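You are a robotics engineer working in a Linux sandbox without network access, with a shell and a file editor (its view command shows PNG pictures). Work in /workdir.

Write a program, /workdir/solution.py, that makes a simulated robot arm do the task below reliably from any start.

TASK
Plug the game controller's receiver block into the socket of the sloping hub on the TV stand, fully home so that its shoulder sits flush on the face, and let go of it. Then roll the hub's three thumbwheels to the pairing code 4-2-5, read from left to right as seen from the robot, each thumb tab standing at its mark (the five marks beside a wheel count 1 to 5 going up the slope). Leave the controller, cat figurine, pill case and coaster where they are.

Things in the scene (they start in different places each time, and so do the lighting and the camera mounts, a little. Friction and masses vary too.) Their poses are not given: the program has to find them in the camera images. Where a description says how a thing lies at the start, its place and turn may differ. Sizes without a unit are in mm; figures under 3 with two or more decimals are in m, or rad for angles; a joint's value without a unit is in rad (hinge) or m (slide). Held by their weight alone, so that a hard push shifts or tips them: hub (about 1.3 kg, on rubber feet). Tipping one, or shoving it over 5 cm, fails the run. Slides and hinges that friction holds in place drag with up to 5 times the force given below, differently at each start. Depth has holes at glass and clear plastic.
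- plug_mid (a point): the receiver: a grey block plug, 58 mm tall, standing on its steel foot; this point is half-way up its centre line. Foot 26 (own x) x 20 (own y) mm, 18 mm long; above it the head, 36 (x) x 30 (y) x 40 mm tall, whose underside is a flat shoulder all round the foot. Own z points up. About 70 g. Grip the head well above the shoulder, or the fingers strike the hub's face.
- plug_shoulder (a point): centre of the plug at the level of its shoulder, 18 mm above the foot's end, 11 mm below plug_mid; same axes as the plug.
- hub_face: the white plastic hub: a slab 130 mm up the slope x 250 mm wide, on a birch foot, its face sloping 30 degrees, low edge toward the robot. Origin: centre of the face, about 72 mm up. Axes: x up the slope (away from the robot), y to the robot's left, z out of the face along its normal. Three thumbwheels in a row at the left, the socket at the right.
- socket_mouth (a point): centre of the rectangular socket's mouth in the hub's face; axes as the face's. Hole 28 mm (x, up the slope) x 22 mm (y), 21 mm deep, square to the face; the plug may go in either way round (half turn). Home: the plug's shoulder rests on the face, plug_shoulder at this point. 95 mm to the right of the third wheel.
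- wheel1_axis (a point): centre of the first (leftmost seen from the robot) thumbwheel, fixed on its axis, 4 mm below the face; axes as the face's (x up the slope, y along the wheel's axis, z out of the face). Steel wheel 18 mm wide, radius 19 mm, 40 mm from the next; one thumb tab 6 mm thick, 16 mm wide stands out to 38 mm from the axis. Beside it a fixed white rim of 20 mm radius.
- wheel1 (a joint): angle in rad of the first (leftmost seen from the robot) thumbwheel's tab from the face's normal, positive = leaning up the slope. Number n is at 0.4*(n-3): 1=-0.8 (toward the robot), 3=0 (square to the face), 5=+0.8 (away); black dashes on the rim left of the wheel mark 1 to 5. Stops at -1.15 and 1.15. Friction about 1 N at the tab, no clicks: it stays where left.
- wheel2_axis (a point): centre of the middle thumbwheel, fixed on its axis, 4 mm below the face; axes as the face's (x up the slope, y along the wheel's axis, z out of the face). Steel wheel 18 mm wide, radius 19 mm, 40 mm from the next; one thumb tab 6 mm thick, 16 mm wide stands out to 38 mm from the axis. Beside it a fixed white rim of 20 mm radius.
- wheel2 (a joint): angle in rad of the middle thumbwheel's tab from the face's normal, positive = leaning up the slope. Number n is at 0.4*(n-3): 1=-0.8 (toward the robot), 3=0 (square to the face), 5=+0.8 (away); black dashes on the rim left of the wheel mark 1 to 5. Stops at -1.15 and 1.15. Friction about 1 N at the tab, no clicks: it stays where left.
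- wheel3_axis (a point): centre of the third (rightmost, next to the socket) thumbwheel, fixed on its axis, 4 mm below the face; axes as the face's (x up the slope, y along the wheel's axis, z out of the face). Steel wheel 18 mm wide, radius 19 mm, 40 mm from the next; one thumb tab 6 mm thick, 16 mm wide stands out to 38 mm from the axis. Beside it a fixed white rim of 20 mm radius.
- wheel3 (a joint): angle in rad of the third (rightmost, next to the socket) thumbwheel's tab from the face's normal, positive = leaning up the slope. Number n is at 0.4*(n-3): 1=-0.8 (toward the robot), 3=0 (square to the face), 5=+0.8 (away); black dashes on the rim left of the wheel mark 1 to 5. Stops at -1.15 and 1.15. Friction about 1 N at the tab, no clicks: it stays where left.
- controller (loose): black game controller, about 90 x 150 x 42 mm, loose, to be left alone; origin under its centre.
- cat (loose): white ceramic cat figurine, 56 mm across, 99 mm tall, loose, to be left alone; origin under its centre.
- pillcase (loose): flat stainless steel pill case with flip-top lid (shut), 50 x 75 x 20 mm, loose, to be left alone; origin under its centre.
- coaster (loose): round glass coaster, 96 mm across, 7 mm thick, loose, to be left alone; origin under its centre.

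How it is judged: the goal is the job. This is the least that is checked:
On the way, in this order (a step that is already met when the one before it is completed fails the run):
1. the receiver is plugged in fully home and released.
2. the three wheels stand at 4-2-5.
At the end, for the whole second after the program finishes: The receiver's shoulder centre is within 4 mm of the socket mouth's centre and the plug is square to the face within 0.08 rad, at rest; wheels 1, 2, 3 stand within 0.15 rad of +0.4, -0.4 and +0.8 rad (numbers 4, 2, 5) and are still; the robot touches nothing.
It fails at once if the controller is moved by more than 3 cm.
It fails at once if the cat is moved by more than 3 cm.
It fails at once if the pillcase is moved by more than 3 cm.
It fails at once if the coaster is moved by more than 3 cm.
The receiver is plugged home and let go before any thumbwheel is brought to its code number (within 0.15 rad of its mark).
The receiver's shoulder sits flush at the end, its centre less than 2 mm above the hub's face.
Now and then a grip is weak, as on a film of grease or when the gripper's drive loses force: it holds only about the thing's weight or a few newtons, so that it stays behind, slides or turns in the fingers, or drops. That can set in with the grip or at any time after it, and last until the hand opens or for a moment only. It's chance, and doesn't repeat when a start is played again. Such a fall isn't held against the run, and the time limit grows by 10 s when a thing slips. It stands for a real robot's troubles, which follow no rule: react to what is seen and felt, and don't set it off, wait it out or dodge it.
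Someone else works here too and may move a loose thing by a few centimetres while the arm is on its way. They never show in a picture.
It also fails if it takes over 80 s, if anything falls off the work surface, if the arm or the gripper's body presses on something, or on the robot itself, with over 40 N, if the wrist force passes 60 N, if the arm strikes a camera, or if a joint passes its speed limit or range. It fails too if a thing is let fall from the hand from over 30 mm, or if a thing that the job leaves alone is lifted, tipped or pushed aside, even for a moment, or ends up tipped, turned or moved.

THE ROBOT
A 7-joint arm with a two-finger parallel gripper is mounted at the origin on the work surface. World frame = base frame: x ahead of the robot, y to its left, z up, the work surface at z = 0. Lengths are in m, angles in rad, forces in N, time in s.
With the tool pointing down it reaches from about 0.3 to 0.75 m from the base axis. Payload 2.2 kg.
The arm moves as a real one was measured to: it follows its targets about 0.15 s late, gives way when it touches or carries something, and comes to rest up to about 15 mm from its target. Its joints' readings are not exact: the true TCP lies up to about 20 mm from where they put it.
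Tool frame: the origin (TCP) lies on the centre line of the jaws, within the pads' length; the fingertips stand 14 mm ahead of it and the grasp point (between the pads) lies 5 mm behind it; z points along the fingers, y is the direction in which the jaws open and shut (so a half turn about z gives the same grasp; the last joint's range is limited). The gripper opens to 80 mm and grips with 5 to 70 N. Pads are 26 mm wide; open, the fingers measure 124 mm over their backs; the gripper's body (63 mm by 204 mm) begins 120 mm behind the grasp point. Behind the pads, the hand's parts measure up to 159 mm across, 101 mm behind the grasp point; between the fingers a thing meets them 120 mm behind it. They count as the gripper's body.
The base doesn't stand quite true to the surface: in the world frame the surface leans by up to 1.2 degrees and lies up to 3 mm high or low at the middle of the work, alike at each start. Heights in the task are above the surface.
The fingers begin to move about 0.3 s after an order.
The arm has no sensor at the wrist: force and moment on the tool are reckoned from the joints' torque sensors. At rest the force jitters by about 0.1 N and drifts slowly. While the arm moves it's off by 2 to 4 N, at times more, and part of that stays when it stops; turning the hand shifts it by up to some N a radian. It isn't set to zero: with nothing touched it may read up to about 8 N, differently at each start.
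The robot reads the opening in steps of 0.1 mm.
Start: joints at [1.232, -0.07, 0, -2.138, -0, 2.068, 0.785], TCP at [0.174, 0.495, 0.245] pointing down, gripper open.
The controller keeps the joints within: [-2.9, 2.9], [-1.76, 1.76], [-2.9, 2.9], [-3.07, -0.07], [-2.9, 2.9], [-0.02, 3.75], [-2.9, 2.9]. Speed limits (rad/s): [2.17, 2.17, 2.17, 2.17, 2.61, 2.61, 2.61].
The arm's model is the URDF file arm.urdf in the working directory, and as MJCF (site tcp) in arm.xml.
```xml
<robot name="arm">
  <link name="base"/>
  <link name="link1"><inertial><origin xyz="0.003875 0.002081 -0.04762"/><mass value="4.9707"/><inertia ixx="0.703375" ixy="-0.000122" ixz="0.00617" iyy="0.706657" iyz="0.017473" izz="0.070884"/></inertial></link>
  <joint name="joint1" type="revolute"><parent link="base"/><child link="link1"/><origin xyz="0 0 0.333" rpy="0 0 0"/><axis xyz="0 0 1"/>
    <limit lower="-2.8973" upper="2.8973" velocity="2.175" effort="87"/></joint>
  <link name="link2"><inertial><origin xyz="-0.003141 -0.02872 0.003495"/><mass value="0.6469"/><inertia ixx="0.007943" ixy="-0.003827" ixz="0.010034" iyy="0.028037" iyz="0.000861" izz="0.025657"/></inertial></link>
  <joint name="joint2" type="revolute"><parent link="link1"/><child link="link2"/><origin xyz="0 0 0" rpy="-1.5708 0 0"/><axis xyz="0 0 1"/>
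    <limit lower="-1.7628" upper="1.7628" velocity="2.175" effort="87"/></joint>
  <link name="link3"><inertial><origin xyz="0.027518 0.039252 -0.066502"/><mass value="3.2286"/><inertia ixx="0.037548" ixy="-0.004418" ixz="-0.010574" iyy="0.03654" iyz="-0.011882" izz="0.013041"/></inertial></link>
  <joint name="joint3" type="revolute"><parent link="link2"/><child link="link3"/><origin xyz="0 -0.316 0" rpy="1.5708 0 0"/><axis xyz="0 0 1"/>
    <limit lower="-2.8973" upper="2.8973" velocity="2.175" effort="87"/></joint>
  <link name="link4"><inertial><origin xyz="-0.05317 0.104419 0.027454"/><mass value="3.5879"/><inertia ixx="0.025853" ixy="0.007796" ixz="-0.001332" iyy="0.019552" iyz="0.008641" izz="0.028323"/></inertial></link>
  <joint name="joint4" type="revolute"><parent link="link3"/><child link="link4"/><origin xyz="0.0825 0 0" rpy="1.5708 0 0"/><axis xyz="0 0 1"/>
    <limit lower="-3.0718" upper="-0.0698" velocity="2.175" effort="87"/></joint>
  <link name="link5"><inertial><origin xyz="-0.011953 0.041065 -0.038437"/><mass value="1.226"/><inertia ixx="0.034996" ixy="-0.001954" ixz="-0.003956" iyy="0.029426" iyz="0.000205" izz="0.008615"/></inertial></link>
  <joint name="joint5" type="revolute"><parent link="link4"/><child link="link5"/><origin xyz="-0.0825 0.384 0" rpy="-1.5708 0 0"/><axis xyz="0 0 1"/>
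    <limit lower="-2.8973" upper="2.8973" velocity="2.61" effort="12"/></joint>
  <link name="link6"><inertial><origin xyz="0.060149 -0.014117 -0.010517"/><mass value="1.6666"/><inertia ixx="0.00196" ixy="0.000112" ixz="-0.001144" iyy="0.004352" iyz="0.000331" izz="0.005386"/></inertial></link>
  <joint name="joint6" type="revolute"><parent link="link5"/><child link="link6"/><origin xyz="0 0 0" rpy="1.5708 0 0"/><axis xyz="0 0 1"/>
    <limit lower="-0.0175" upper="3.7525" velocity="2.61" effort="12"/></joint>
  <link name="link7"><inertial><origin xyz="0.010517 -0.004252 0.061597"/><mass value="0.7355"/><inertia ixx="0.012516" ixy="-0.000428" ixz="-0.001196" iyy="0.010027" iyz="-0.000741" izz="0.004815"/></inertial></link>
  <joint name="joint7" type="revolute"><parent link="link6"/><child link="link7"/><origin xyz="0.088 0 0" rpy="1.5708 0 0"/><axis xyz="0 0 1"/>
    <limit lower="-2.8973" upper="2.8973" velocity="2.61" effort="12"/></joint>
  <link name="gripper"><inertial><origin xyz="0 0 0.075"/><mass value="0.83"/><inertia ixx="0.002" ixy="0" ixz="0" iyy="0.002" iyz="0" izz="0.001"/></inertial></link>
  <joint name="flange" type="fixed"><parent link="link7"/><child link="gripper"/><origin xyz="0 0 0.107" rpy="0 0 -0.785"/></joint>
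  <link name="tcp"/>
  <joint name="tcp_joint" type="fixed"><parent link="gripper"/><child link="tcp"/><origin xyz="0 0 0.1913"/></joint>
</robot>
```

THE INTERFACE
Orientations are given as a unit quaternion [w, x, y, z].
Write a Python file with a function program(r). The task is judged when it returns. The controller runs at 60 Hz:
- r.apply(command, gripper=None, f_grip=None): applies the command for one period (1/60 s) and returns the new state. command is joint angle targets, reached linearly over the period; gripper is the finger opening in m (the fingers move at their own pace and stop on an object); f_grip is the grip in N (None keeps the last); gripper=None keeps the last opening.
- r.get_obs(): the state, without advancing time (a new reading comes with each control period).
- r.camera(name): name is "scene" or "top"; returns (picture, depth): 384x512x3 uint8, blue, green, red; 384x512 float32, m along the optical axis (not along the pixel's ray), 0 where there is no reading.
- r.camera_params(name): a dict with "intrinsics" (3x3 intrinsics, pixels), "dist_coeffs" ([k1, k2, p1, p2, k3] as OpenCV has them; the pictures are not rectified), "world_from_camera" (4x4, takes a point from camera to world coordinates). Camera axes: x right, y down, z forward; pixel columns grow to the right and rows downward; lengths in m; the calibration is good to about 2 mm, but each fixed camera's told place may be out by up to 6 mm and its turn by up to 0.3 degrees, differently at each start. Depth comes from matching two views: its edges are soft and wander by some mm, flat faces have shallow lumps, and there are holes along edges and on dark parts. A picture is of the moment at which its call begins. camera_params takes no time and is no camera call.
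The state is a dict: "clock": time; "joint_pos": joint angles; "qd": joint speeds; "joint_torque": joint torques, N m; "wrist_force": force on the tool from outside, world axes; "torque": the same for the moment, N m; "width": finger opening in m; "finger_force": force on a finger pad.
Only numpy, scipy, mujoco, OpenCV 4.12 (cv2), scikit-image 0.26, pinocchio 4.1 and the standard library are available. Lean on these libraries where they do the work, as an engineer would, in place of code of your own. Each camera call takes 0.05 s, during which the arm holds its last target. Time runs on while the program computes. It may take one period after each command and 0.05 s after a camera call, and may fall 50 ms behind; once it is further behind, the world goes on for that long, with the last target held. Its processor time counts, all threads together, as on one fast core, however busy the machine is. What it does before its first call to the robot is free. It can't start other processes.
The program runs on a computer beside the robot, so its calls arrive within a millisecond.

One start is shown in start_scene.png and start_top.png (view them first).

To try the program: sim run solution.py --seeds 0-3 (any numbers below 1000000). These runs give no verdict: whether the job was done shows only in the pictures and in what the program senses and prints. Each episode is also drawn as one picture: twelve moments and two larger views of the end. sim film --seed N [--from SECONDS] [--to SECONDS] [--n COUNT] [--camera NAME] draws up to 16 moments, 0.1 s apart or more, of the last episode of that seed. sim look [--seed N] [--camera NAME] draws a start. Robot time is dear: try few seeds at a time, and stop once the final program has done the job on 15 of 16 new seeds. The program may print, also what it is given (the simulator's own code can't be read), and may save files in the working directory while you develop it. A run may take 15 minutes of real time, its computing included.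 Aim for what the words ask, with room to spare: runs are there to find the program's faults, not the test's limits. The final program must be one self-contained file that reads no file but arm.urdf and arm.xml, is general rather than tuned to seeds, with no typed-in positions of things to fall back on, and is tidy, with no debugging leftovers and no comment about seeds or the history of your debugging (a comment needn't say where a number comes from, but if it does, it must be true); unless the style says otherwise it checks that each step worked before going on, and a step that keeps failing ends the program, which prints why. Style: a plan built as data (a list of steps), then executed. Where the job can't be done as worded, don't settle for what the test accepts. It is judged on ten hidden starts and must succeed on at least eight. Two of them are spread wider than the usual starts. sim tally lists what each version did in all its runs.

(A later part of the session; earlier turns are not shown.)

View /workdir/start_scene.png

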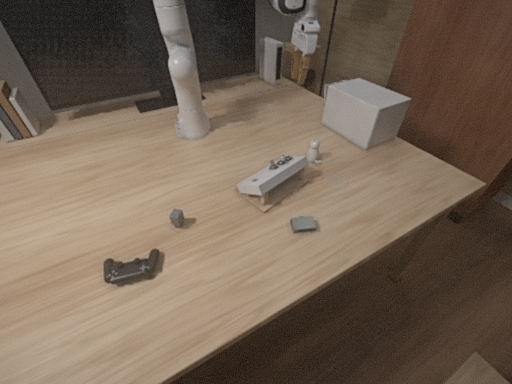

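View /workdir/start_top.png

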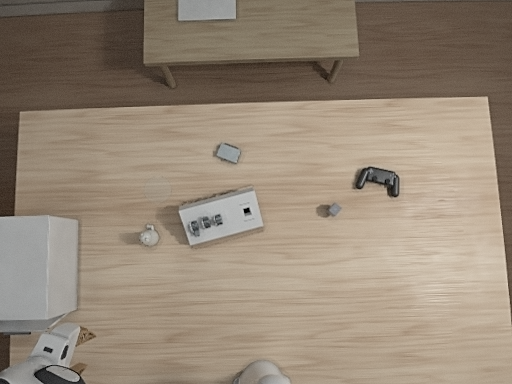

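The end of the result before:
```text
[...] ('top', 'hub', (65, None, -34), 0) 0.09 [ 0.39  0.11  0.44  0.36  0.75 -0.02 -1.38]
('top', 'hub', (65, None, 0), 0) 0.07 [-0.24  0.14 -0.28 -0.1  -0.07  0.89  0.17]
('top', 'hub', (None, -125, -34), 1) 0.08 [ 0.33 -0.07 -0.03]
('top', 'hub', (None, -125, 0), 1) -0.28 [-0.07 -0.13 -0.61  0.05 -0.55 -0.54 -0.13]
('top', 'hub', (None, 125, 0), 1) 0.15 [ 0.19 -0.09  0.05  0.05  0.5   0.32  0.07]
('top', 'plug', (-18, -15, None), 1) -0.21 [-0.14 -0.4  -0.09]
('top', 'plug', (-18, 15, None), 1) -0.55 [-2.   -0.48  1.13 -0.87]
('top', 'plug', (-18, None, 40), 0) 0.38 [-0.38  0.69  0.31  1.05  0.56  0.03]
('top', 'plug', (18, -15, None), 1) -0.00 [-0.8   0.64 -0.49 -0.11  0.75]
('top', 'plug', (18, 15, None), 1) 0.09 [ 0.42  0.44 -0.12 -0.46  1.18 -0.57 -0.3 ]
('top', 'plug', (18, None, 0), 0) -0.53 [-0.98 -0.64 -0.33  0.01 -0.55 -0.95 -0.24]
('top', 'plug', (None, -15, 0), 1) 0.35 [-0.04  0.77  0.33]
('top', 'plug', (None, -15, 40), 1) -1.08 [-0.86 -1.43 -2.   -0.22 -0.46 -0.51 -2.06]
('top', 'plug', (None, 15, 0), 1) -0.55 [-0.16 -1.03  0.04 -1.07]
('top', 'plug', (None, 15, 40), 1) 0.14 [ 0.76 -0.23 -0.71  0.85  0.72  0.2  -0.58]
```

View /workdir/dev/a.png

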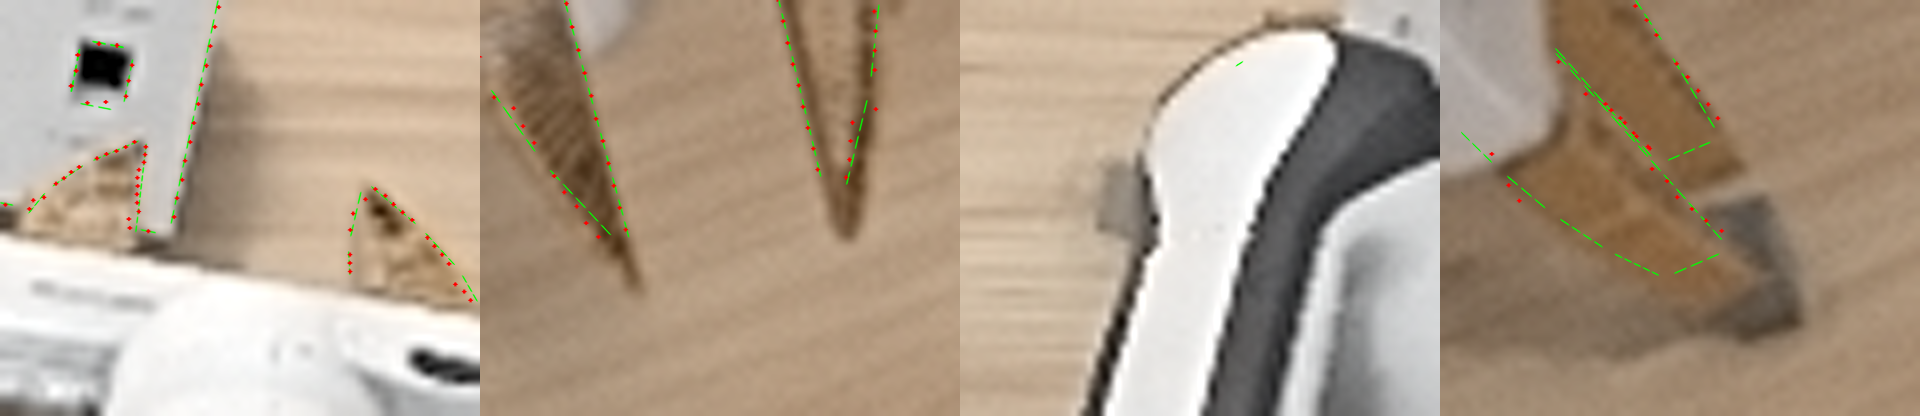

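```bash
cd /workdir; python - <<'E'
import sys;sys.path.insert(0,'dev');from ed import *
rep('''        """Short pieces of the edges that face the eye: their middles, their spans, and which are outline."""''','''        """Short pieces of the edges that face the eye: middles, spans, outward normals, and which are outline."""''')
rep('''        return start[which] + along[:, None] * span[which], span[which] / (pieces[which, None] + 1), outline[which]
''','''        start, span, outward = start[which], span[which], self.normals[edges[:, 2:]].sum(1)[which]
        return start + along[:, None] * span, span / (pieces[which, None] + 1), outward, outline[which]
''')
rep("points, spans, outline = (np","points, spans, outward, outline = (np")
rep('''        self.normals = (along / (length[:, None] + 1e-9))[keep][:, ::-1] * (1, -1)
''','''        normals = (along / (length[:, None] + 1e-9))[:, ::-1] * (1, -1)
        away = camera.project(carry(seen_from, points + outward * MM)) - pixels
        self.normals = (normals * np.where(np.sum(normals * away, axis=1) < 0, -1, 1)[:, None])[keep]
''')
rep('''    def contrast(self, pixels''','''    def strength(self, step):
        """The size of a colour step outward across an edge; a finger must be darker or browner than its ground."""
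        size = colour_distance(step)
        return size * (step[..., 0] > 0.4 * step[..., 2]) if self.body == "hand" else size

    def contrast(self, pixels''')
rep("return colour_distance(profile[:, len","return self.strength(profile[:, len")
rep("power = colour_distance(self.camera","power = self.strength(self.camera")
rep("profile = level / GAMMA * (profile / level) ** GAMMA","profile = level / EDGE_GAMMA * (profile / level) ** EDGE_GAMMA")
rep("GAMMA = 2.2\n","GAMMA = 2.2\nEDGE_GAMMA = 2.2\n")
done()
E
cat > dev/s7.py <<'E'
from rp import *
import solution
from multiprocessing import Pool
def f(g):
    solution.EDGE_GAMMA=g;out=[];M=[]
    for k in (1,2783,2902,3985,9968,4820,3305):
        L=load(k);b=at(L,0,'after');b=Belief(b.kinematics,b.cameras);b.set_hand(L['looks'][0]['q'],.08);b.fit_table();find_hub(b);o=[];m=np.zeros((3,2))
        for i,l in enumerate(L['looks'][1:],1):
            r=at(L,i,'after');b.cameras=r.cameras;b.set_hand(l['q'],l['w']);b.forget(b.SLACK,MM);b.loosen(b.JOINTS,.0007)
            if r.plug_on=='hand':b.put_plug('hand',r.plug_in_parent(),[3*MM,.2*MM,3*MM,.003,.04,.003])
            elif r.plug_on=='hub':b.put_plug(*in_socket())
            else:b.plug_on=None
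            if b.plug_on:b.loosen(b.HUB,[1*MM,1*MM,.004]);m[0]+=b.fit({'hub':2})['hub']
            m[1]+=b.refit({'hand':10 if i==1 else 3})['hand']
            if b.plug_on and len(o)<3:
                m[2]+=b.refit({'plug':1})['plug'];p=((inv(b.frame('hub'))@b.frame('plug'))[:3,3]-SOCKET)*1e3
                if not o:
                    S=[s for s in L['steps'] if s[3] and s[1]['clock']>l['t'] and s[1]['clock']<L['looks'][i+1]['t']];H=inv(b.frame('hub'))
                    P=np.array([(H@b.hand(s[1]['joint_pos'])@b.plug_in_parent())[:3,3] for s in S[::3]]);p=(P[P[:,2].argmin()]-SOCKET)*1e3
                o.append(p)
        out.append(np.concatenate(o));M.append(m)
    M=np.sum(M,0);return g,M[:,0]/M[:,1],np.array(out)
for g,m,o in Pool(4).map(f,(1.6,2.2,3.0,4.0)):print(g,m*100,'\n',o,'\n mean',o.mean(0),'sd',o.std(0))
E
OMP_NUM_THREADS=1 python dev/s7.py
```

```text
1.6 [77.48 73.51 71.24] 
 [[-0.07  0.02  0.71 -0.45 -0.25  0.86 -0.66 -0.08  1.18]
 [-1.1   1.32  0.44 -0.69  1.19  1.06 -0.67 -0.57  0.96]
 [ 1.14 -0.76  2.28  0.75 -0.92  2.15 -0.75 -0.92  1.43]
 [-3.34 -0.72 -0.96 -1.82 -0.8  -0.37 -1.07 -0.56  0.8 ]
 [-1.54  0.49 -0.82 -0.57 -0.16  0.23 -0.78 -0.49  1.  ]
 [-2.92 -3.4   1.51 -2.28 -1.33  1.75 -1.06 -0.69  1.39]
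 [ 0.09  0.06  2.29  0.31 -0.68  1.76 -0.51 -1.04  1.15]] 
 mean [-1.11 -0.43  0.78 -0.68 -0.42  1.06 -0.79 -0.62  1.13] sd [1.51 1.38 1.24 1.   0.75 0.84 0.19 0.29 0.21]
2.2 [78.36 76.91 73.8 ] 
 [[-0.08  0.19  0.44 -0.21 -0.02  0.84 -0.62 -0.02  1.03]
 [-0.95  1.31  0.34 -0.52  1.16  0.47 -0.61 -0.54  0.68]
 [ 0.76 -0.6   1.56  1.31 -1.13  1.49 -0.58 -0.93  1.02]
 [-3.24 -0.63 -1.01 -1.51 -0.74 -0.77 -1.   -0.56 -0.04]
 [-1.65  0.65 -0.87 -0.21 -0.05 -0.19 -0.73 -0.42  0.7 ]
 [-2.88 -3.44  0.88 -2.04 -1.37  0.94 -0.97 -0.91  0.95]
 [-0.15  0.13  1.8   0.75 -0.78  1.41 -0.52 -0.97  0.66]] 
 mean [-1.17 -0.34  0.45 -0.35 -0.42  0.6  -0.72 -0.62  0.71] sd [1.39 1.41 1.01 1.08 0.8  0.77 0.18 0.32 0.34]
3.0 [78.55 79.   74.29] 
 [[-0.3   0.47  0.12  0.16  0.19  0.79 -0.41  0.05  1.01]
 [-1.04  1.46  0.16 -0.09  1.09 -0.14 -0.55 -0.54  0.22]
 [ 0.71 -0.67  0.88  1.48 -1.35  0.73 -0.42 -0.92  0.46]
 [-2.78 -0.51 -1.29 -1.03 -0.7  -0.79 -0.78 -0.47 -0.52]
 [-1.99  0.8  -1.27  0.56 -0.04 -0.29 -0.62 -0.39  0.38]
 [-2.89 -3.48  0.4  -1.58 -1.42  0.07 -0.83 -1.12  0.42]
 [-0.17  0.1   1.32  1.28 -0.86  1.08 -0.39 -1.01  0.26]] 
 mean [-1.21 -0.26  0.05  0.11 -0.44  0.21 -0.57 -0.63  0.32] sd [1.28 1.48 0.93 1.04 0.84 0.63 0.17 0.38 0.42]
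4.0 [77.78 48.47 71.44] 
 [[-0.62  0.04 -0.43  0.22  0.16  0.21 -0.2   0.11  0.84]
 [-0.71  0.46  0.01  0.58  1.19 -0.25 -0.27 -0.6   0.96]
 [ 0.89 -1.14  0.27  1.72 -1.67  0.02 -0.34 -0.91  0.02]
 [-1.81 -0.61 -0.74 -0.36 -0.82 -0.82 -0.37 -0.59 -0.84]
 [-2.45  0.4  -2.08  0.38 -0.51 -4.22 -0.4  -0.36  0.24]
 [-2.87 -3.9  -0.49 -1.22 -1.81 -0.68 -0.67 -1.31  0.02]
 [-0.4  -0.25  0.62  1.54 -0.8   0.59 -0.27 -1.07  0.02]] 
 mean [-1.14 -0.71 -0.41  0.41 -0.61 -0.74 -0.36 -0.68  0.18] sd [1.21 1.4  0.81 0.95 0.96 1.49 0.14 0.44 0.55]
```

```bash
cd /workdir; python - <<'E'
import sys;sys.path.insert(0,'dev');from ed import *
rep("GAMMA = 2.2\nEDGE_GAMMA = 2.2\n","GAMMA = 2.2\nEDGE_GAMMA = 2.8        # with this, found edges lean to neither their dark nor their bright side\n")
between("    def insert(self):","        depth = press.travel - gap",'''    def insert(self):
        """Press the foot in; if it lands on the rim, slide it to and fro until it sinks."""
        arm, belief, gap = self.arm, self.belief, 10 * MM
        arm.move(self.plug_at(gap), speed=0.06, force_limit=15.0)
        arm.settle(1.5 * MM, 0.4)
        self.look(hub=True)
        belief.loosen(Belief.PLUG, [0.5 * MM, 0, 0.5 * MM, 0, 0.005, 0])
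        belief.fit({"plug": 0})
        hub = belief.frame("hub")
        press = Press(arm, -hub[:3, 2], self.plug_at(gap))
        stopped = press.run(5.0, gap + 5 * MM)
        rim, searched = press.travel, 0.0
        for aside in search_strokes():
            if not stopped or not self.holding():
                break
            press.aside, searched = hub[:3, :2] @ aside, searched + DT
            press.step(4.0)
            stopped = press.travel < rim + 1.5 * MM
        if not stopped and self.holding():
            press.go_along()
            press.run(13.0, gap + FOOT_LENGTH + 6 * MM)
''')
rep('after {turned / (2 * np.pi):.1f} turns of searching','after {searched:.1f} s of searching')
rep('''class Job:''','''def search_strokes():
    """Offsets on the face, one a period. Long straight strokes overcome the foot's sticking; small circles don't."""
    corners = [(0, 0), (-6, 0)]
    for row in (0, 1.3, -1.3, 2.6, -2.6):
        corners += [(corners[-1][0], row), (-corners[-1][0], row)]
    corners = np.array(corners) * MM
    way = np.r_[0, np.cumsum(np.linalg.norm(np.diff(corners, axis=0), axis=1) + 1e-9)]
    return np.array([np.interp(np.arange(0, way[-1], 0.011 * DT), way, axis) for axis in corners.T]).T


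class Job:''')
rep('''    def __init__(self, arm, direction):
        self.arm, self.direction, self.start = arm, direction, arm.aim
''','''    def __init__(self, arm, direction, start=None):
        self.arm, self.direction, self.start = arm, direction, arm.aim if start is None else start
        self.free_integral, self.gap_to_aim = arm.integral.copy(), twist(self.start, arm.aim)
''')
rep('''        target = pose(self.aside + self.advance * self.direction) @ self.start
''','''        self.offset += 0.15 * (np.r_[self.aside, 0, 0, 0] - self.offset)
        target = pose(self.advance * self.direction) @ nudged(self.start, self.offset)
''')
rep("self.gap_to_aim =","self.offset =")
rep('''        offset = (self.arm.tool - self.start)[:3, 3]
        self.soft, self.aside = np.eye(6), offset - self.travel * self.direction
''','''        self.aside = (self.arm.tool - self.start)[:3, 3] - self.travel * self.direction
        self.soft, self.arm.integral = np.eye(6), self.free_integral
''')
rep("min(lack + 5, 0))","min(lack + 4, 0))");rep("Up to 5 N too much","Up to 4 N too much")
done()
E
cat > dev/s8.py <<'E'
from rp import *
from multiprocessing import Pool
def f(k):
    L=load(k);rng=np.random.default_rng(1);out=[]
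    if k==9570:
        b=at(L,1);b.refit({'hand':10});ref=b.frame('hand')
    else:ref=at(L,1,'after').frame('hand')
    for n in range(12):
        b=at(L,1);b.forget(b.JOINTS,.01,rng.normal(0,.005,7)*(n>0));e0=np.linalg.norm((b.frame('hand')-ref)[:3,3]);m=b.refit({'hand':10})['hand']
        out.append('%2.0f>%4.1f(%s)'%(e0*1e3,np.linalg.norm((b.frame('hand')-ref)[:3,3])*1e3,'/'.join('%.0f'%(100*share(v.match())) for v in b.views)))
    sh=[]
    for i,l in enumerate(L['looks'][1:],1):
        if k==9570:break
        b=at(L,i,'after');b.forget(b.SLACK,MM);b.refit({'hand':3});sh.append('/'.join('%.0f:%d'%(100*share(v.match()),len(v.points)) for v in b.views))
    return k,*out,'\n    ',*sh
for r in Pool(4).map(f,(9570,1,2783,2902,3985,9968,4820,3305)):print(*r)
E
OMP_NUM_THREADS=1 python dev/s8.py
```

```text
9570 16> 0.0(74/68) 15> 0.5(73/68) 14> 0.4(74/67)  4> 1.0(75/67) 16> 0.9(75/68) 17> 0.8(73/67) 19> 0.6(73/67) 20> 0.9(74/67) 16> 0.3(73/68) 15> 0.5(72/67) 21> 0.6(74/68) 18> 0.9(72/67) 
    
1 12> 0.2(78/87) 10> 0.4(79/87)  9> 0.3(78/87)  1> 1.0(74/88) 12> 0.7(72/87) 13> 0.8(80/87) 14> 0.7(78/87) 15> 0.7(74/87) 11> 0.5(78/87) 11> 0.6(77/87) 17> 0.4(73/87) 14> 1.0(77/87) 
     78:34/87:72 80:40 85:18/78:60 76:16/80:60 70:18/71:38 75:24/75:38 79:24/80:38 80:24/80:38 82:24/77:38
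2783 16> 0.3(74/86) 13> 0.7(74/86) 13> 0.5(74/86)  2> 1.0(76/86) 15> 1.1(74/86) 16> 0.6(75/86) 18> 0.4(73/86) 19> 0.9(76/86) 15> 0.3(75/86) 15> 0.5(73/86) 20> 0.7(74/86) 18> 0.7(75/86) 
     76:37/86:66 37:12/78:40 66:29/81:60 84:20/84:61 72:22/74:38 80:24/83:38 80:24/84:38 78:24/84:38 80:24/87:38
2902 16> 0.2(90/89) 13> 0.6(90/89) 13> 0.4(90/88)  3> 1.1(90/88) 14> 1.1(90/89) 16> 0.6(90/88) 18> 0.6(90/88) 18> 0.7(90/89) 15> 0.4(90/89) 15> 0.4(91/88) 20> 0.5(90/89) 18> 0.7(91/88) 
     91:32/89:72 75:10/56:34 89:12/63:61 80:8/64:54 83:14/84:41 83:22/87:41 87:22/85:41 88:21/83:41 91:21/86:41
3985 14> 0.4(82/68) 12> 0.9(83/67) 11> 0.3(81/68)  2> 0.9(80/68) 14> 1.4(80/68) 15> 0.5(83/68) 16> 0.7(82/68) 17> 0.9(80/68) 14> 0.1(81/69) 13> 0.2(83/68) 19> 0.8(83/69) 16> 0.4(83/68) 
     82:32/68:69 89:51 74:31/78:62 68:30/72:63 75:22/70:38 79:24/88:38 78:24/83:38 81:24/85:38 76:24/85:38
9968 14> 0.5(73/85) 12> 0.9(72/85) 11> 0.4(73/85)  1> 1.7(74/84) 13> 1.2(73/85) 14> 0.7(73/85) 16> 0.8(72/85) 17> 0.7(74/85) 13> 0.5(73/86) 13> 0.6(72/85) 18> 0.6(73/85) 15> 0.5(73/85) 
     74:41/85:72 87:39 68:29/71:63 89:18/78:64 77:22/61:41 81:24/87:38 75:24/80:38 81:24/84:39 83:24/84:39
4820 14> 0.3(85/72) 12> 0.7(86/72) 11> 0.5(86/68)  2> 1.2(86/71) 14> 1.0(85/72) 14> 0.7(86/72) 16> 0.6(85/68) 17> 0.9(85/69) 13> 0.5(86/72) 12> 0.5(85/71) 18> 0.5(85/72) 15> 0.9(88/71) 
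     86:41/71:66 62:20/80:29 90:41/76:66 69:15/82:27 93:26/71:48 53:58 44:46/74:65 74:57 80:25/73:62 90:20/80:62 90:20/72:41
3305 14> 0.4(84/91) 11> 0.2(85/90) 11> 0.7(85/90)  2> 1.1(84/90) 12> 0.5(84/90) 15> 0.8(84/91) 16> 0.6(84/90) 17> 1.1(84/90) 13> 0.8(84/90) 14> 0.5(85/90) 18> 0.6(84/90) 16> 1.3(84/91) 
     84:37/91:72 87:30 91:38/89:72 43:6/85:32 83:16/81:62 80:10/87:54 84:16/81:41 77:22/84:41
```

```bash
cd /workdir && wc -l solution.py && sed -n 1,700p solution.py
```

```bash
cd /workdir && sed -n 700,1400p solution.py
```

```text
1404 solution.py
"""Plug the receiver into the hub's socket, then roll the thumbwheels to the pairing code.

Outlines of the hub, the plug and the fingers are matched to both cameras' pictures. One estimate
holds their poses together with the errors of the camera mounts and of the joint readings, so the hand
is known relative to the thing it works on. The job itself is the list PLAN at the end of the file.
"""
from collections import deque
from itertools import product
from typing import Callable, NamedTuple

import cv2
import mujoco
import numpy as np
from scipy import ndimage

cv2.setNumThreads(1)

MM = 1e-3
DT = 1 / 60
CAMERAS = ("top", "scene")
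GAMMA = 2.2
EDGE_GAMMA = 2.8        # with this, found edges lean to neither their dark nor their bright side
DOWN = np.diag([1.0, -1, -1, 1])
CODE = (4, 2, 5)
MARKS = [0.4 * (number - 3) for number in CODE]


class StepFailed(Exception):
    """A step's check did not hold."""


# ---------------------------------------------------------------- geometry

def rot(vector):
    return cv2.Rodrigues(np.asarray(vector, float))[0]


def rotvec(R):
    quat, out = np.zeros(4), np.zeros(3)
    mujoco.mju_mat2Quat(quat, np.ascontiguousarray(R).ravel())
    mujoco.mju_quat2Vel(out, quat, 1.0)
    return out


def pose(p=(0, 0, 0), turn=(0, 0, 0)):
    T = np.eye(4)
    T[:3, :3], T[:3, 3] = rot(turn), p
    return T


def inv(T):
    out = np.eye(4)
    out[:3, :3] = T[:3, :3].T
    out[:3, 3] = -T[:3, :3].T @ T[:3, 3]
    return out


def carry(T, points):
    return np.asarray(points) @ T[:3, :3].T + T[:3, 3]


def twist(A, B):
    """Shift and turn from pose A to pose B, in the parent's axes."""
    return np.concatenate([B[:3, 3] - A[:3, 3], rotvec(B[:3, :3] @ A[:3, :3].T)])


def nudged(T, step):
    out = np.eye(4)
    out[:3, :3], out[:3, 3] = rot(step[3:]) @ T[:3, :3], T[:3, 3] + step[:3]
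    return out


class Prism:
    """A convex outline (mm) drawn out along one axis; the outline's axes follow that one cyclically."""

    def __init__(self, outline, axis, low, high):
        outline = np.array(outline, float)
        n = len(outline)
        corners = np.vstack([np.c_[np.full(n, end), outline] for end in (low, high)])
        self.corners = np.roll(corners, axis, axis=1) * MM
        side = np.roll(outline, -1, axis=0) - outline
        normals = np.vstack([np.c_[np.zeros(n), side[:, 1], -side[:, 0]], [-1, 0, 0], [1, 0, 0]])
        normals = np.roll(normals / np.linalg.norm(normals, axis=1)[:, None], axis, axis=1)
        inside = np.sum(normals[0] * (self.corners.mean(0) - self.corners[0])) > 0
        normals[:n] *= -1 if inside else 1
        self.normals, self.offsets = normals, (self.corners @ normals.T).max(0)
        # Each edge: its two corners and its two faces.
        self.edges = np.array([edge for i in range(n) for edge in (
            (i, (i + 1) % n, i, n), (n + i, n + (i + 1) % n, i, n + 1), (i, n + i, (i - 1) % n, i))])

    def cast(self, eye, rays):
        """Where rays first meet the prism, in ray lengths (inf for a miss), and on which face."""
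        rate = self.normals @ rays.T
        t = (self.offsets - self.normals @ eye)[:, None] / np.where(abs(rate) < 1e-12, 1e-12, rate)
        entry = np.where(rate < 0, t, -np.inf)
        near, far = entry.max(0), np.where(rate >= 0, t, np.inf).min(0)
        return np.where((near < far) & (near > 0), near, np.inf), entry.argmax(0)

    def distance(self, points):
        """A lower bound of each point's distance from the prism, negative inside."""
        return (points @ self.normals.T - self.offsets).max(-1)

    def visible_edges(self, eye, outline_only, spacing):
        """Short pieces of the edges that face the eye: middles, spans, outward normals, and which are outline."""
        front = (self.normals @ eye > self.offsets).astype(int)
        count = front[self.edges[:, 2]] + front[self.edges[:, 3]]
        shown = count == 1 if outline_only else count >= 1
        edges, outline = self.edges[shown], count[shown] == 1
        start, span = self.corners[edges[:, 0]], self.corners[edges[:, 1]] - self.corners[edges[:, 0]]
        pieces = np.maximum(np.round(np.linalg.norm(span, axis=1) / spacing), 1).astype(int)
        which = np.repeat(np.arange(len(edges)), pieces)
        along = (np.arange(len(which)) - (np.cumsum(pieces) - pieces)[which] + 1) / (pieces[which] + 1)
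        start, span, outward = start[which], span[which], self.normals[edges[:, 2:]].sum(1)[which]
        return start + along[:, None] * span, span / (pieces[which, None] + 1), outward, outline[which]


def box(x, y, z):
    return Prism([(y[0], z[0]), (y[1], z[0]), (y[1], z[1]), (y[0], z[1])], 0, *x)


def disc(radius, y):
    return Prism([(radius * np.cos(a), radius * np.sin(a)) for a in np.arange(16) * np.pi / 8], 1, *y)


# ---------------------------------------------------------------- shapes

TABLE_TOP = box((-2000, 2000), (-2000, 2000), (-10, 0))

# Hub, in the frame of its face.
SLOPE, FACE_HEIGHT = np.radians(30), 72 * MM
SLAB = box((-65, 65), (-125, 125), (-34, 0))
SOCKET = np.array([0, -85, 0]) * MM
MOUTH = box((-14, 14), (SOCKET[1] / MM - 11, SOCKET[1] / MM + 11), (0, 0.01))
AXLES = [SOCKET + np.array([0, 95 + 40 * i, -4]) * MM for i in (2, 1, 0)]

# A thumbwheel, in the frame of its axle.
WHEEL, RIM, TAB = disc(19, (-9, 9)), disc(20, (10, 16)), box((-3, 3), (-8, 8), (0, 38))
TAB_HALF, TAB_REACH = 3 * MM, 38 * MM

# Plug, in the frame of its shoulder.
FOOT_LENGTH, HEAD_HEIGHT = 18 * MM, 40 * MM
PLUG = [box((-18, 18), (-15, 15), (0, 40)), box((-13, 13), (-10, 10), (-18, 0))]
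PLUG_SURROUNDS = box((-31, 31), (-28, 28), (-31, 53))       # as far as its soft depth edges reach

# Hand, in the tool frame; a finger's outline is (thickness, z).
TIP, HALF_PAD = 14 * MM, 13 * MM
FINGER = [(0, 14.5), (1, 14.5), (20, -21.5), (32, -54.5), (37.7, -84.5), (38.7, -107.5), (0, -107.5)]
PALM = [box((-32, 32), (-102, 102), (-200, -125)), box((-50, 50), (-50, 50), (-330, -200))]


def fingers(width):
    return [Prism([(side * (width / MM / 2 + y), z) for y, z in FINGER], 0, -13, 13) for side in (-1, 1)]


class Kinematics:
    CENTRING = np.array([0, 0, 0.5, 0, 0.2, 0, 0])

    def __init__(self):
        self.model = mujoco.MjModel.from_xml_path("arm.xml")
        self.data = mujoco.MjData(self.model)
        self.low, self.high = self.model.jnt_range.T

    def tool(self, q):
        self.data.qpos[:] = q
        mujoco.mj_kinematics(self.model, self.data)
        T = np.eye(4)
        T[:3, :3], T[:3, 3] = self.data.site_xmat[0].reshape(3, 3), self.data.site_xpos[0]
        return T

    def jacobian(self, q):
        self.tool(q)
        mujoco.mj_comPos(self.model, self.data)
        J = np.zeros((6, 7))
        mujoco.mj_jacSite(self.model, self.data, J[:3], J[3:], 0)
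        return J

    def inertial_torque(self, q, acceleration):
        self.jacobian(q)
        mujoco.mj_makeM(self.model, self.data)
        torque = np.zeros(7)
        mujoco.mj_mulM(self.model, self.data, torque, acceleration)
        return torque

    def solve(self, target, q, rounds=40):
        """Joint angles for a tool pose, with elbow and forearm as little swung out as can be."""
        stiffness = self.CENTRING
        for _ in range(rounds):
            J, error = self.jacobian(q), twist(self.tool(q), target)
            step = np.linalg.solve(1e4 * J.T @ J + np.diag(1 + stiffness), 1e4 * J.T @ error - stiffness * q)
            size = abs(step).max()
            q = np.clip(q + step * min(1, 0.3 / (size + 1e-12)), self.low + 0.06, self.high - 0.06)
            if size < 2e-4:
                break
        return q


# ---------------------------------------------------------------- cameras

def colour_distance(difference):
    """The size of a difference of colours, with hue counting double."""
    blue, green, red = np.moveaxis(difference, -1, 0)
    grey = (blue + green + red) / 3
    return np.sqrt(grey ** 2 + 4 / 3 * ((blue - grey) ** 2 + (green - grey) ** 2 + (red - grey) ** 2))


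class Camera:
    def __init__(self, params):
        self.K, self.dist = np.array(params["intrinsics"]), np.array(params["dist_coeffs"], float)
        self.told = np.array(params["world_from_camera"])
        self.picture = self.depth = None
        grid = np.dstack(np.meshgrid(np.arange(512.0), np.arange(384.0)))
        self.pixel_rays = self.rays(grid)

    def rays(self, pixels):
        xy = cv2.undistortPoints(pixels.reshape(-1, 1, 2), self.K, self.dist).reshape(pixels.shape)
        return np.concatenate([xy, np.ones(xy.shape[:-1] + (1,))], axis=-1)

    def project(self, points):
        k1, k2, p1, p2, k3 = self.dist
        x, y = points[..., 0] / points[..., 2], points[..., 1] / points[..., 2]
        r2 = x * x + y * y
        radial = 1 + r2 * (k1 + r2 * (k2 + r2 * k3))
        u = x * radial + 2 * p1 * x * y + p2 * (r2 + 2 * x * x)
        v = y * radial + 2 * p2 * x * y + p1 * (r2 + 2 * y * y)
        return np.stack([self.K[0, 0] * u + self.K[0, 2], self.K[1, 1] * v + self.K[1, 2]], axis=-1)

    def load(self, frames):
        """Average a few (picture, depth) frames."""
        self.picture = sum(f[0].astype(np.float32) for f in frames) / len(frames)
        self.depth = sum(f[1] for f in frames) / np.maximum(sum((f[1] > 0).astype(np.float32) for f in frames), 1)

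    def sample(self, pixels):
        flat = pixels.reshape(-1, pixels.shape[-2], 2).astype(np.float32)
        out = cv2.remap(self.picture, flat, None, cv2.INTER_CUBIC, borderMode=cv2.BORDER_REPLICATE)
        return out.reshape(pixels.shape[:-1] + (3,))

    def depth_at(self, pixels):
        u, v = np.clip(np.round(pixels), 0, (511, 383)).astype(int).T
        return self.depth[v, u]


class Edges:
    """The pieces of a body's edges that one camera should see, and where its picture has them."""

    def __init__(self, belief, name, body):
        self.belief, self.name, self.body = belief, name, body
        self.camera = camera = belief.cameras[name]
        seen_from = belief.in_camera(name, body, belief.x)
        eye = inv(seen_from)[:3, 3]
        parts = [p.visible_edges(eye, body == "hand", 9 * MM) for p in belief.shape(body)]
        points, spans, outward, outline = (np.concatenate(part) for part in zip(*parts))
        keep = np.ones(len(points), bool)
        if body == "hand":
            hidden_by_mount = (points[:, 2] < -102 * MM) & (abs(points[:, 0]) < 12 * MM)
            keep &= ~hidden_by_mount & (abs(points[:, 1]) > 1 * MM)
        in_camera = carry(seen_from, points)
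        for other in belief.bodies():
            back = inv(belief.in_camera(name, other, belief.x))
            for prism in belief.shape(other) + (PALM if other == "hand" else []):
                keep &= prism.cast(back[:3, 3], in_camera @ back[:3, :3].T)[0] > 1 - 1.5 * MM
        pixels = camera.project(in_camera)
        depth = camera.depth_at(pixels)
        keep &= (depth == 0) | (depth > in_camera[:, 2] - 60 * MM)
        keep &= np.all((pixels > 8) & (pixels < (503, 375)), axis=1)
        along = camera.project(carry(seen_from, points + spans)) - pixels
        length = np.linalg.norm(along, axis=1)
        keep &= length > 0.8
        self.points, self.along, self.outline = points[keep], along[keep], outline[keep]
        normals = (along / (length[:, None] + 1e-9))[:, ::-1] * (1, -1)
        away = camera.project(carry(seen_from, points + outward * MM)) - pixels
        self.normals = (normals * np.where(np.sum(normals * away, axis=1) < 0, -1, 1)[:, None])[keep]
        self.shift = np.zeros(2)

    def pixels(self, x):
        return self.camera.project(carry(self.belief.in_camera(self.name, self.body, x), self.points))

    def strength(self, step):
        """The size of a colour step outward across an edge; a finger must be darker or browner than its ground."""
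        size = colour_distance(step)
        return size * (step[..., 0] > 0.4 * step[..., 2]) if self.body == "hand" else size

    def contrast(self, pixels, offsets):
        """Colour step across each piece, at offsets along its normal."""
        steps = np.r_[offsets - 0.5, offsets + 0.5]
        grid = (pixels[:, None, None] + np.array([-0.35, 0, 0.35])[:, None, None] * self.along[:, None, None]
                + steps[:, None] * self.normals[:, None, None])
        profile = np.maximum(self.camera.sample(grid).mean(1), 1)
        level = profile.mean((1, 2), keepdims=True)
        profile = level / EDGE_GAMMA * (profile / level) ** EDGE_GAMMA
        return self.strength(profile[:, len(offsets):] - profile[:, :len(offsets)])

    def search(self, radius):
        """Slide the whole outline to where it fits best; return its score there, 0 to 1."""
        if len(self.points) < 4:
            return 0.0
        pixels = self.pixels(self.belief.x)
        slide = np.arange(-radius, radius + 0.1, 0.5)
        shifts = np.dstack(np.meshgrid(slide, slide)).reshape(-1, 2)
        grid = pixels[:, None] + shifts
        across = 0.6 * self.normals[:, None]
        power = self.strength(self.camera.sample(grid + across) - self.camera.sample(grid - across)) ** 2
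        score = (power / (power + 15 ** 2)).mean(0)
        best = np.argmax(score - 0.02 * np.sum(shifts ** 2, axis=1) / max(radius, 1) ** 2)
        self.shift = shifts[best]
        return score[best]

    def measure(self, reach):
        """Find each piece in the picture, near where it is expected."""
        self.found, self.weight = np.zeros(0), np.zeros(0)
        if len(self.points) == 0:
            return
        pixels = self.pixels(self.belief.x) + self.shift
        self.shift = np.zeros(2)
        offsets = np.arange(-reach, reach + 0.01, 0.25)
        contrast = self.contrast(pixels, offsets)
        peak = (contrast[:, 1:-1] >= contrast[:, :-2]) & (contrast[:, 1:-1] > contrast[:, 2:])
        merit = peak * contrast[:, 1:-1] * np.exp(-(offsets[1:-1] / reach) ** 2 * 2)
        rows, best = np.arange(len(pixels)), merit.argmax(1) + 1
        a, b, c = (contrast[rows, best + i] for i in (-1, 0, 1))
        offset = offsets[best] + 0.125 * np.clip((c - a) / np.maximum(2 * b - a - c, 1e-6), -1, 1)
        self.found = np.sum(pixels * self.normals, axis=1) + offset
        self.weight = peak.any(1) * b ** 4 / (b ** 4 + 9.0 ** 4)

    def residual(self, x):
        return self.found - np.sum(self.pixels(x) * self.normals, axis=1)

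    def jacobian(self, x):
        """Pixels of motion across each piece per unit of each unknown."""
        T = self.belief.in_camera(self.name, self.body, x)
        points = carry(T, self.points)
        moved = self.camera.project(points[:, None] + 1e-5 * np.eye(3)) - self.camera.project(points)[:, None]
        pull = np.einsum("nij,nj->ni", moved, self.normals) / 1e-5
        motion = np.zeros((6, len(x)))
        for i in self.belief.unknowns_of(self.name, self.body):
            y = x.copy()
            y[i] += 1e-5
            motion[:, i] = twist(T, self.belief.in_camera(self.name, self.body, y)) / 1e-5
        return np.c_[pull, np.cross(points - T[:3, 3], pull)] @ motion
< truncated lines 340-414 >
...lf.PLUG])

    def in_camera(self, name, body, x):
        return inv(self.frame(name, x)) @ self.frame(body, x)

    def cloud(self, name, x=None, stride=1):
        """The depth picture as points in the table's frame, nan where there is no reading."""
        camera = self.cameras[name]
        depth = camera.depth[::stride, ::stride]
        points = camera.pixel_rays[::stride, ::stride] * np.where(depth > 0, depth, np.nan)[..., None]
        return carry(inv(self.in_camera(name, "table", self.x if x is None else x)), points)

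    def observe(self, function, sigma):
        """Take in that function(x) is zero, give or take sigma."""
        value = np.atleast_1d(function(self.x))
        H = np.array([(function(self.x + step) - value) / 1e-5 for step in 1e-5 * np.eye(len(self.x))]).T
        gain = self.P @ H.T @ np.linalg.inv(H @ self.P @ H.T + np.diag(np.square(sigma) * np.ones(len(value))))
        self.x = self.x - gain @ value
        self.P = self.P - gain @ H @ self.P

    def fit_table(self):
        """Tie both cameras to the surface that they see."""
        for name in CAMERAS:
            points = self.cloud(name, stride=4).reshape(-1, 3)
            points = points[np.all(abs(points - (0.5, 0, 0)) < (0.3, 0.45, 0.03), axis=1)]
            A, keep = np.c_[points[:, :2], np.ones(len(points))], np.ones(len(points), bool)
            for _ in range(6):
                plane = np.linalg.lstsq(A[keep], points[keep, 2], rcond=None)[0]
                error = points[:, 2] - A @ plane
                keep = abs(error) < 2.5 * error[keep].std()
            spots = np.array([(x, y, plane @ (x, y, 1)) for x in (0.3, 0.7) for y in (-0.3, 0.3)])
            spots = carry(self.in_camera(name, "table", self.x), spots)
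            self.observe(lambda x: carry(inv(self.in_camera(name, "table", x)), spots)[:, 2], 1.0 * MM)

    def fit(self, radii, prior=None, rounds=3):
        """Match the bodies' edges to the pictures; radii says how far (pixels) each body may be off.

        Returns for each body and camera the number of edge pieces that agree and the number expected."""
        prior, information = self.x.copy() if prior is None else prior, np.linalg.inv(self.P)
        views = [Edges(self, name, body) for body in radii for name in CAMERAS]
        views = [v for v in views if len(v.points) >= 4]
        for view in views:
            if radii[view.body]:
                view.search(radii[view.body])
        A = information
        for turn in range(rounds):
            for view in views:
                view.measure(2.0 if turn == 0 else 1.5)
            jacobians = [view.jacobian(self.x) for view in views]
            for inner in range(4):
                A, b = information.copy(), information @ (prior - self.x)
                for view, J in zip(views, jacobians):
                    error = view.residual(self.x)
                    scale = 10.0 if turn == inner == 0 else 0.8 if turn == 0 else 0.4
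                    weight = view.weight / (1 + (error / scale) ** 2) / self.PIXEL_NOISE ** 2
                    A += J.T @ (weight[:, None] * J)
                    b += J.T @ (weight * error)
                self.x = self.x + np.linalg.solve(A, b)
        self.P = np.linalg.inv(A)
        self.views = views
        return {body: sum((v.match() for v in views if v.body == body), np.zeros(2)) for body in radii}

    def refit(self, radii, passes=2):
        """Fit, then fit again from there with the edges chosen afresh."""
        prior, spread = self.x.copy(), self.P
        for turn in range(passes):
            self.P = spread
            match = self.fit(radii if turn < max(passes - 1, 1) else dict.fromkeys(radii, 0), prior, 2)
        return match

    def save(self):
        return self.x.copy(), self.P.copy(), self.plug_on, self.plug_base

    def restore(self, saved):
        self.x, self.P, self.plug_on, self.plug_base = saved[0].copy(), saved[1].copy(), *saved[2:]


# ---------------------------------------------------------------- finding things

def share(match):
    return match[0] / max(match[1], 1)


def find_hub(belief):
    """The hub is the largest patch that slopes by 30 degrees."""
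    cloud = belief.cloud("top")
    labels, _ = ndimage.label(ndimage.binary_erosion((cloud[..., 2] > 0.03) & (cloud[..., 2] < 0.13)))
    slopes = []
    for label in np.flatnonzero(np.bincount(labels.ravel())[1:] > 800) + 1:
        points = cloud[labels == label]
        A, keep = np.c_[points[:, :2], np.ones(len(points))], np.ones(len(points), bool)
        for limit in (20, 12, 8, 6, 6):
            plane = np.linalg.lstsq(A[keep], points[keep, 2], rcond=None)[0]
            keep = abs(A @ plane - points[:, 2]) < limit * MM
        if abs(np.arctan(np.hypot(*plane[:2])) - SLOPE) < 0.15:
            slopes.append((points[keep], np.arctan2(plane[1], plane[0])))
    if not slopes:
        raise StepFailed("no sloping hub in the top picture")
    points, yaw = max(slopes, key=lambda slope: len(slope[0]))
    axes = rot((0, 0, yaw))[:2, :2]
    middle = axes @ np.percentile(points[:, :2] @ axes, (2, 98), axis=0).mean(0)
    belief.forget(belief.HUB, [0.02, 0.02, 0.1], (*middle, yaw))
    if share(belief.refit({"hub": 6})["hub"]) < 0.45:
        raise StepFailed("the hub's outline does not match the pictures")


def best_plug(belief, guesses, radius, finalists=3):
    """Adopt the best of several (parent, pose, sigma) for the plug; return how well its edges match."""
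    start, scores, fits = belief.save(), [], []
    for guess in guesses:
        belief.put_plug(*guess)
        views = [Edges(belief, name, "plug") for name in CAMERAS]
        scores.append(sum(v.search(radius) * len(v.points) for v in views) / (sum(len(v.points) for v in views) + 8))
    for i in np.argsort(scores)[::-1][:finalists]:
        belief.restore(start)
        belief.put_plug(*guesses[i])
        match = belief.refit({"plug": radius})["plug"]
        fits.append((match[0] / (match[1] + 8), match, belief.save()))
    _, match, state = max(fits, key=lambda fit: fit[0])
    belief.restore(state)
    return match


def resting(turn):
    """The plug on the plane z = 0, turned so, with the middle of its head over the origin."""
    T = pose(turn=turn) @ pose((0, 0, -HEAD_HEIGHT / 2))
    T[2, 3] -= min(carry(T, part.corners)[:, 2].min() for part in PLUG)
    return T


STANDING = [resting((0, 0, 0)), resting((np.pi, 0, 0))]
LYING = [resting(np.pi / 2 * axis) for axis in np.vstack([np.eye(3)[:2], -np.eye(3)[:2]])]


def plug_spots(belief):
    """Grey bumps of the plug's height on the table or the hub's face, as (support, place, height)."""
    camera, cloud = belief.cameras["top"], belief.cloud("top")
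    on_hub = carry(inv(belief.frame("hub")) @ belief.frame("table"), cloud)
    over_hub = np.all(abs(on_hub[..., :2]) < (0.07, 0.13), axis=-1) & (on_hub[..., 2] > -0.03)
    distance = np.hypot(cloud[..., 0], cloud[..., 1])
    within_reach = (distance > 0.2) & (distance < 0.8) & (cloud[..., 0] > 0.1)
    colour = cv2.blur(camera.picture, (5, 5))
    wood = np.median(colour[::4, ::4][(within_reach & (abs(cloud[..., 2]) < 0.01))[::4, ::4]], axis=0)
    tint = colour / wood
    grey = (tint[..., 0] > 0.5) & (tint[..., 0] > 1.12 * tint[..., 2])
    dark = ndimage.binary_dilation(ndimage.binary_opening(tint[..., 0] < 0.42) & ~over_hub, iterations=2)
    for support, points, region in (("table", cloud, within_reach & ~over_hub), ("hub", on_hub, over_hub)):
        known = np.isfinite(points[..., 2]) & (~over_hub if support == "table" else True)
        height = (cv2.GaussianBlur(np.where(known, points[..., 2], 0), (0, 0), 1.2)
                  / (cv2.GaussianBlur(known.astype(float), (0, 0), 1.2) + 1e-6))
        peaks = (height == cv2.dilate(height, np.ones((5, 5)))) & (height > 0.025) & (height < 0.07)
        height[dark] = 0
        peaks &= height == cv2.dilate(height, np.ones((11, 11)))
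        for v, u in np.argwhere(peaks & grey & ~dark & ndimage.binary_closing(region)):
            window = np.s_[max(v - 8, 0):v + 9, max(u - 8, 0):u + 9]
            top = points[window][known[window] & (height[window] > height[v, u] - 0.01)]
            place = top[:, :2].mean(0)
            a_tab = support == "hub" and height[v, u] < 0.045 and place[1] > AXLES[2][1] - 0.02
            if not a_tab:
                yield support, place, height[v, u]


def find_plug(belief):
    """Look for the plug wherever it may stand or lie; return whether it was found."""
    belief.plug_on = None
    start, fits = belief.save(), []
    for support, place, height in sorted(plug_spots(belief), key=lambda spot: -spot[2])[:4]:
        sigma = [0.01, 0.01, 0.3 * MM, 0.003, 0.003, 0.2]
        guesses = [(support, pose((*place, 0), (0, 0, yaw)) @ T, sigma)
                   for T in (STANDING if height > 0.046 else LYING) for yaw in np.arange(0, np.pi, np.pi / 10)]
        if support == "hub" and np.linalg.norm(place - SOCKET[:2]) < 0.02:
            guesses += [in_socket(proud * MM) for proud in (0, 6, 12)]
        belief.restore(start)
        match = best_plug(belief, guesses, 2.5, 4)
        fits.append((share(match) * (match[1] > 15), belief.save()))
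        if fits[-1][0] > (0.5 if height > 0.046 else 0.65):
            break
    quality, state = max(fits, key=lambda fit: fit[0], default=(0, start))
    belief.restore(state if quality > 0.45 else start)
    return quality > 0.45


def in_socket(proud=0.0):
    return "hub", pose(SOCKET + (0, 0, proud)), [1 * MM, 1 * MM, 4 * MM, 0.03, 0.03, 0.03]


class TabView:
    """Draws a window of one camera round a thumbwheel, for comparison with what the camera gave."""

    HALF, FINE = 14, 2

    def __init__(self, belief, name, wheel):
        camera, self.wheel = belief.cameras[name], wheel
        self.hub = belief.in_camera(name, "hub", belief.x)
        u, v = np.round(camera.project(carry(self.hub, AXLES[wheel] + (0, 0, 0.016)))).astype(int)
        window = np.s_[v - self.HALF:v + self.HALF + 1, u - self.HALF:u + self.HALF + 1]
        self.picture, self.depth = camera.picture[window], camera.depth[window]
        self.backdrop = carry(self.hub, AXLES[wheel])[2] + 0.07      # whatever lies beyond counts alike
        self.size = size = 2 * self.HALF + 1
        fine = (np.arange(size * self.FINE) + 0.5) / self.FINE - 0.5 - self.HALF
        self.gaps = np.arange(-self.HALF, self.HALF + 1)[:, None] - fine
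        self.rays = camera.rays(np.dstack(np.meshgrid(u + fine, v + fine))).reshape(-1, 3)
        self.fixed = np.full(len(self.rays), 3.0), np.zeros(len(self.rays), int)
        parts = [(TABLE_TOP, belief.in_camera(name, "table", belief.x)), (SLAB, self.hub)]
        parts += [(part, self.hub @ pose(axle)) for axle in AXLES for part in (WHEEL, RIM)]
        parts += [(part, belief.in_camera(name, body, belief.x))
                  for body in belief.bodies()[1:] for part in belief.shape(body) + PALM * (body == "hand")]
        for prism, T in parts:
            self.fixed = self.add(self.fixed, prism, T)

    def add(self, drawing, prism, T):
        """A drawing is a depth and a facet number for each ray."""
        back = inv(T)
        depth, face = prism.cast(back[:3, 3], self.rays @ back[:3, :3].T)
        nearer = depth < drawing[0]
        return np.where(nearer, depth, drawing[0]), np.where(nearer, drawing[1].max() + 1 + face, drawing[1])

    def with_tab(self, drawing, wheel, angle):
        return self.add(drawing, TAB, self.hub @ pose(AXLES[wheel], (0, angle, 0)))

    def blur(self, fine, sigma):
        kernel = np.exp(-0.5 * (self.gaps / sigma) ** 2)
        kernel /= kernel.sum(1, keepdims=True)
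        return kernel @ fine.reshape(fine.shape[:-1] + (self.size * self.FINE, -1)) @ kernel.T

    def depth_misfit(self, drawings):
        drawn = self.blur(np.array([depth for depth, _ in drawings]), 1.25)
        error = np.minimum(drawn, self.backdrop) - np.minimum(self.depth, self.backdrop)
        return np.sum(np.log1p((error / (5 * MM)) ** 2) * (self.depth > 0), axis=(1, 2))

    def colour_misfit(self, drawings):
        """What is left of the picture when each facet gets the one colour that suits it best."""
        touched = np.ptp([depth for depth, _ in drawings], axis=0) > 0
        region = self.blur(touched.astype(float), 0.6) > 0.02
        light = (self.picture[region] / 255) ** GAMMA
        to_levels = 255 / GAMMA / np.maximum(light.mean(1), 0.02) ** (1 - 1 / GAMMA)
        light = light - light.mean(0)
        misfits = []
        for _, facets in drawings:
            cover = self.blur((facets == np.unique(facets)[:, None]).astype(float), 0.6)[:, region].T
            weight = to_levels ** 2
            for _ in range(3):
                weighted = cover.T * weight
                colours = np.linalg.solve(weighted @ cover + 3e3 * np.eye(len(weighted)), weighted @ light)
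                error = colour_distance((light - cover @ colours) * to_levels[:, None]) ** 2 / 100
                weight = to_levels ** 2 / (1 + error)
            misfits.append(np.log1p(error).sum())
        return np.array(misfits)


def read_tab(belief, wheel, angles):
    """The angle of one tab, given rough angles of the others: coarsely by depth, then finely with colour."""
    views = [TabView(belief, name, wheel) for name in CAMERAS]
    for view, other in product(views, range(3)):
        if other != wheel and angles[other] is not None:
            view.fixed = view.with_tab(view.fixed, other, angles[other])

    def drawings(view, tried):
        return [view.with_tab(view.fixed, wheel, angle) for angle in tried]

    tried = np.arange(-1.2, 1.21, 0.15)
    rough = tried[np.argmin(sum(view.depth_misfit(drawings(view, tried)) for view in views))]
    tried = rough + np.arange(-0.32, 0.33, 0.04)
    misfit = 0
    for view, trust in zip(views, (0.7, 2.0)):
        drawn = drawings(view, tried)
        misfit += view.depth_misfit(drawn) + trust * view.colour_misfit(drawn)
    return float(np.average(tried, weights=np.exp((misfit.min() - misfit) / 4)))


# ---------------------------------------------------------------- motion

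class Arm:
    """An outer loop round the arm's soft servo that takes out its lag and its joints' friction."""

    # The servo's gains, the joints' friction and the delay in periods, as fitted to recorded motion.
    STIFFNESS = np.array([98.0, 62, 56, 45, 128, 45, 22])
    DAMPING = np.array([8.4, 9.3, 10.3, 5.6, 8.8, 3.4, 1.85])
    FRICTION = np.array([1.7, 1.4, 1.0, 1.0, 2.8, 1.65, 0.95])
    TOOL_STIFFNESS, TOOL_DAMPING = np.repeat([560.0, 25.5], 3), np.repeat([17.4, 3.2], 3)
    DELAY = 7
    JOINT_SPEED = np.array([1.2, 1.2, 1.2, 1.2, 1.6, 1.6, 1.9])

    def __init__(self, robot, belief):
        self.robot, self.belief, self.kinematics = robot, belief, belief.kinematics
        self.obs = robot.get_obs()
        self.force = np.array(self.obs["wrist_force"])
        self.opening, self.grip = self.obs["width"], 20.0
```

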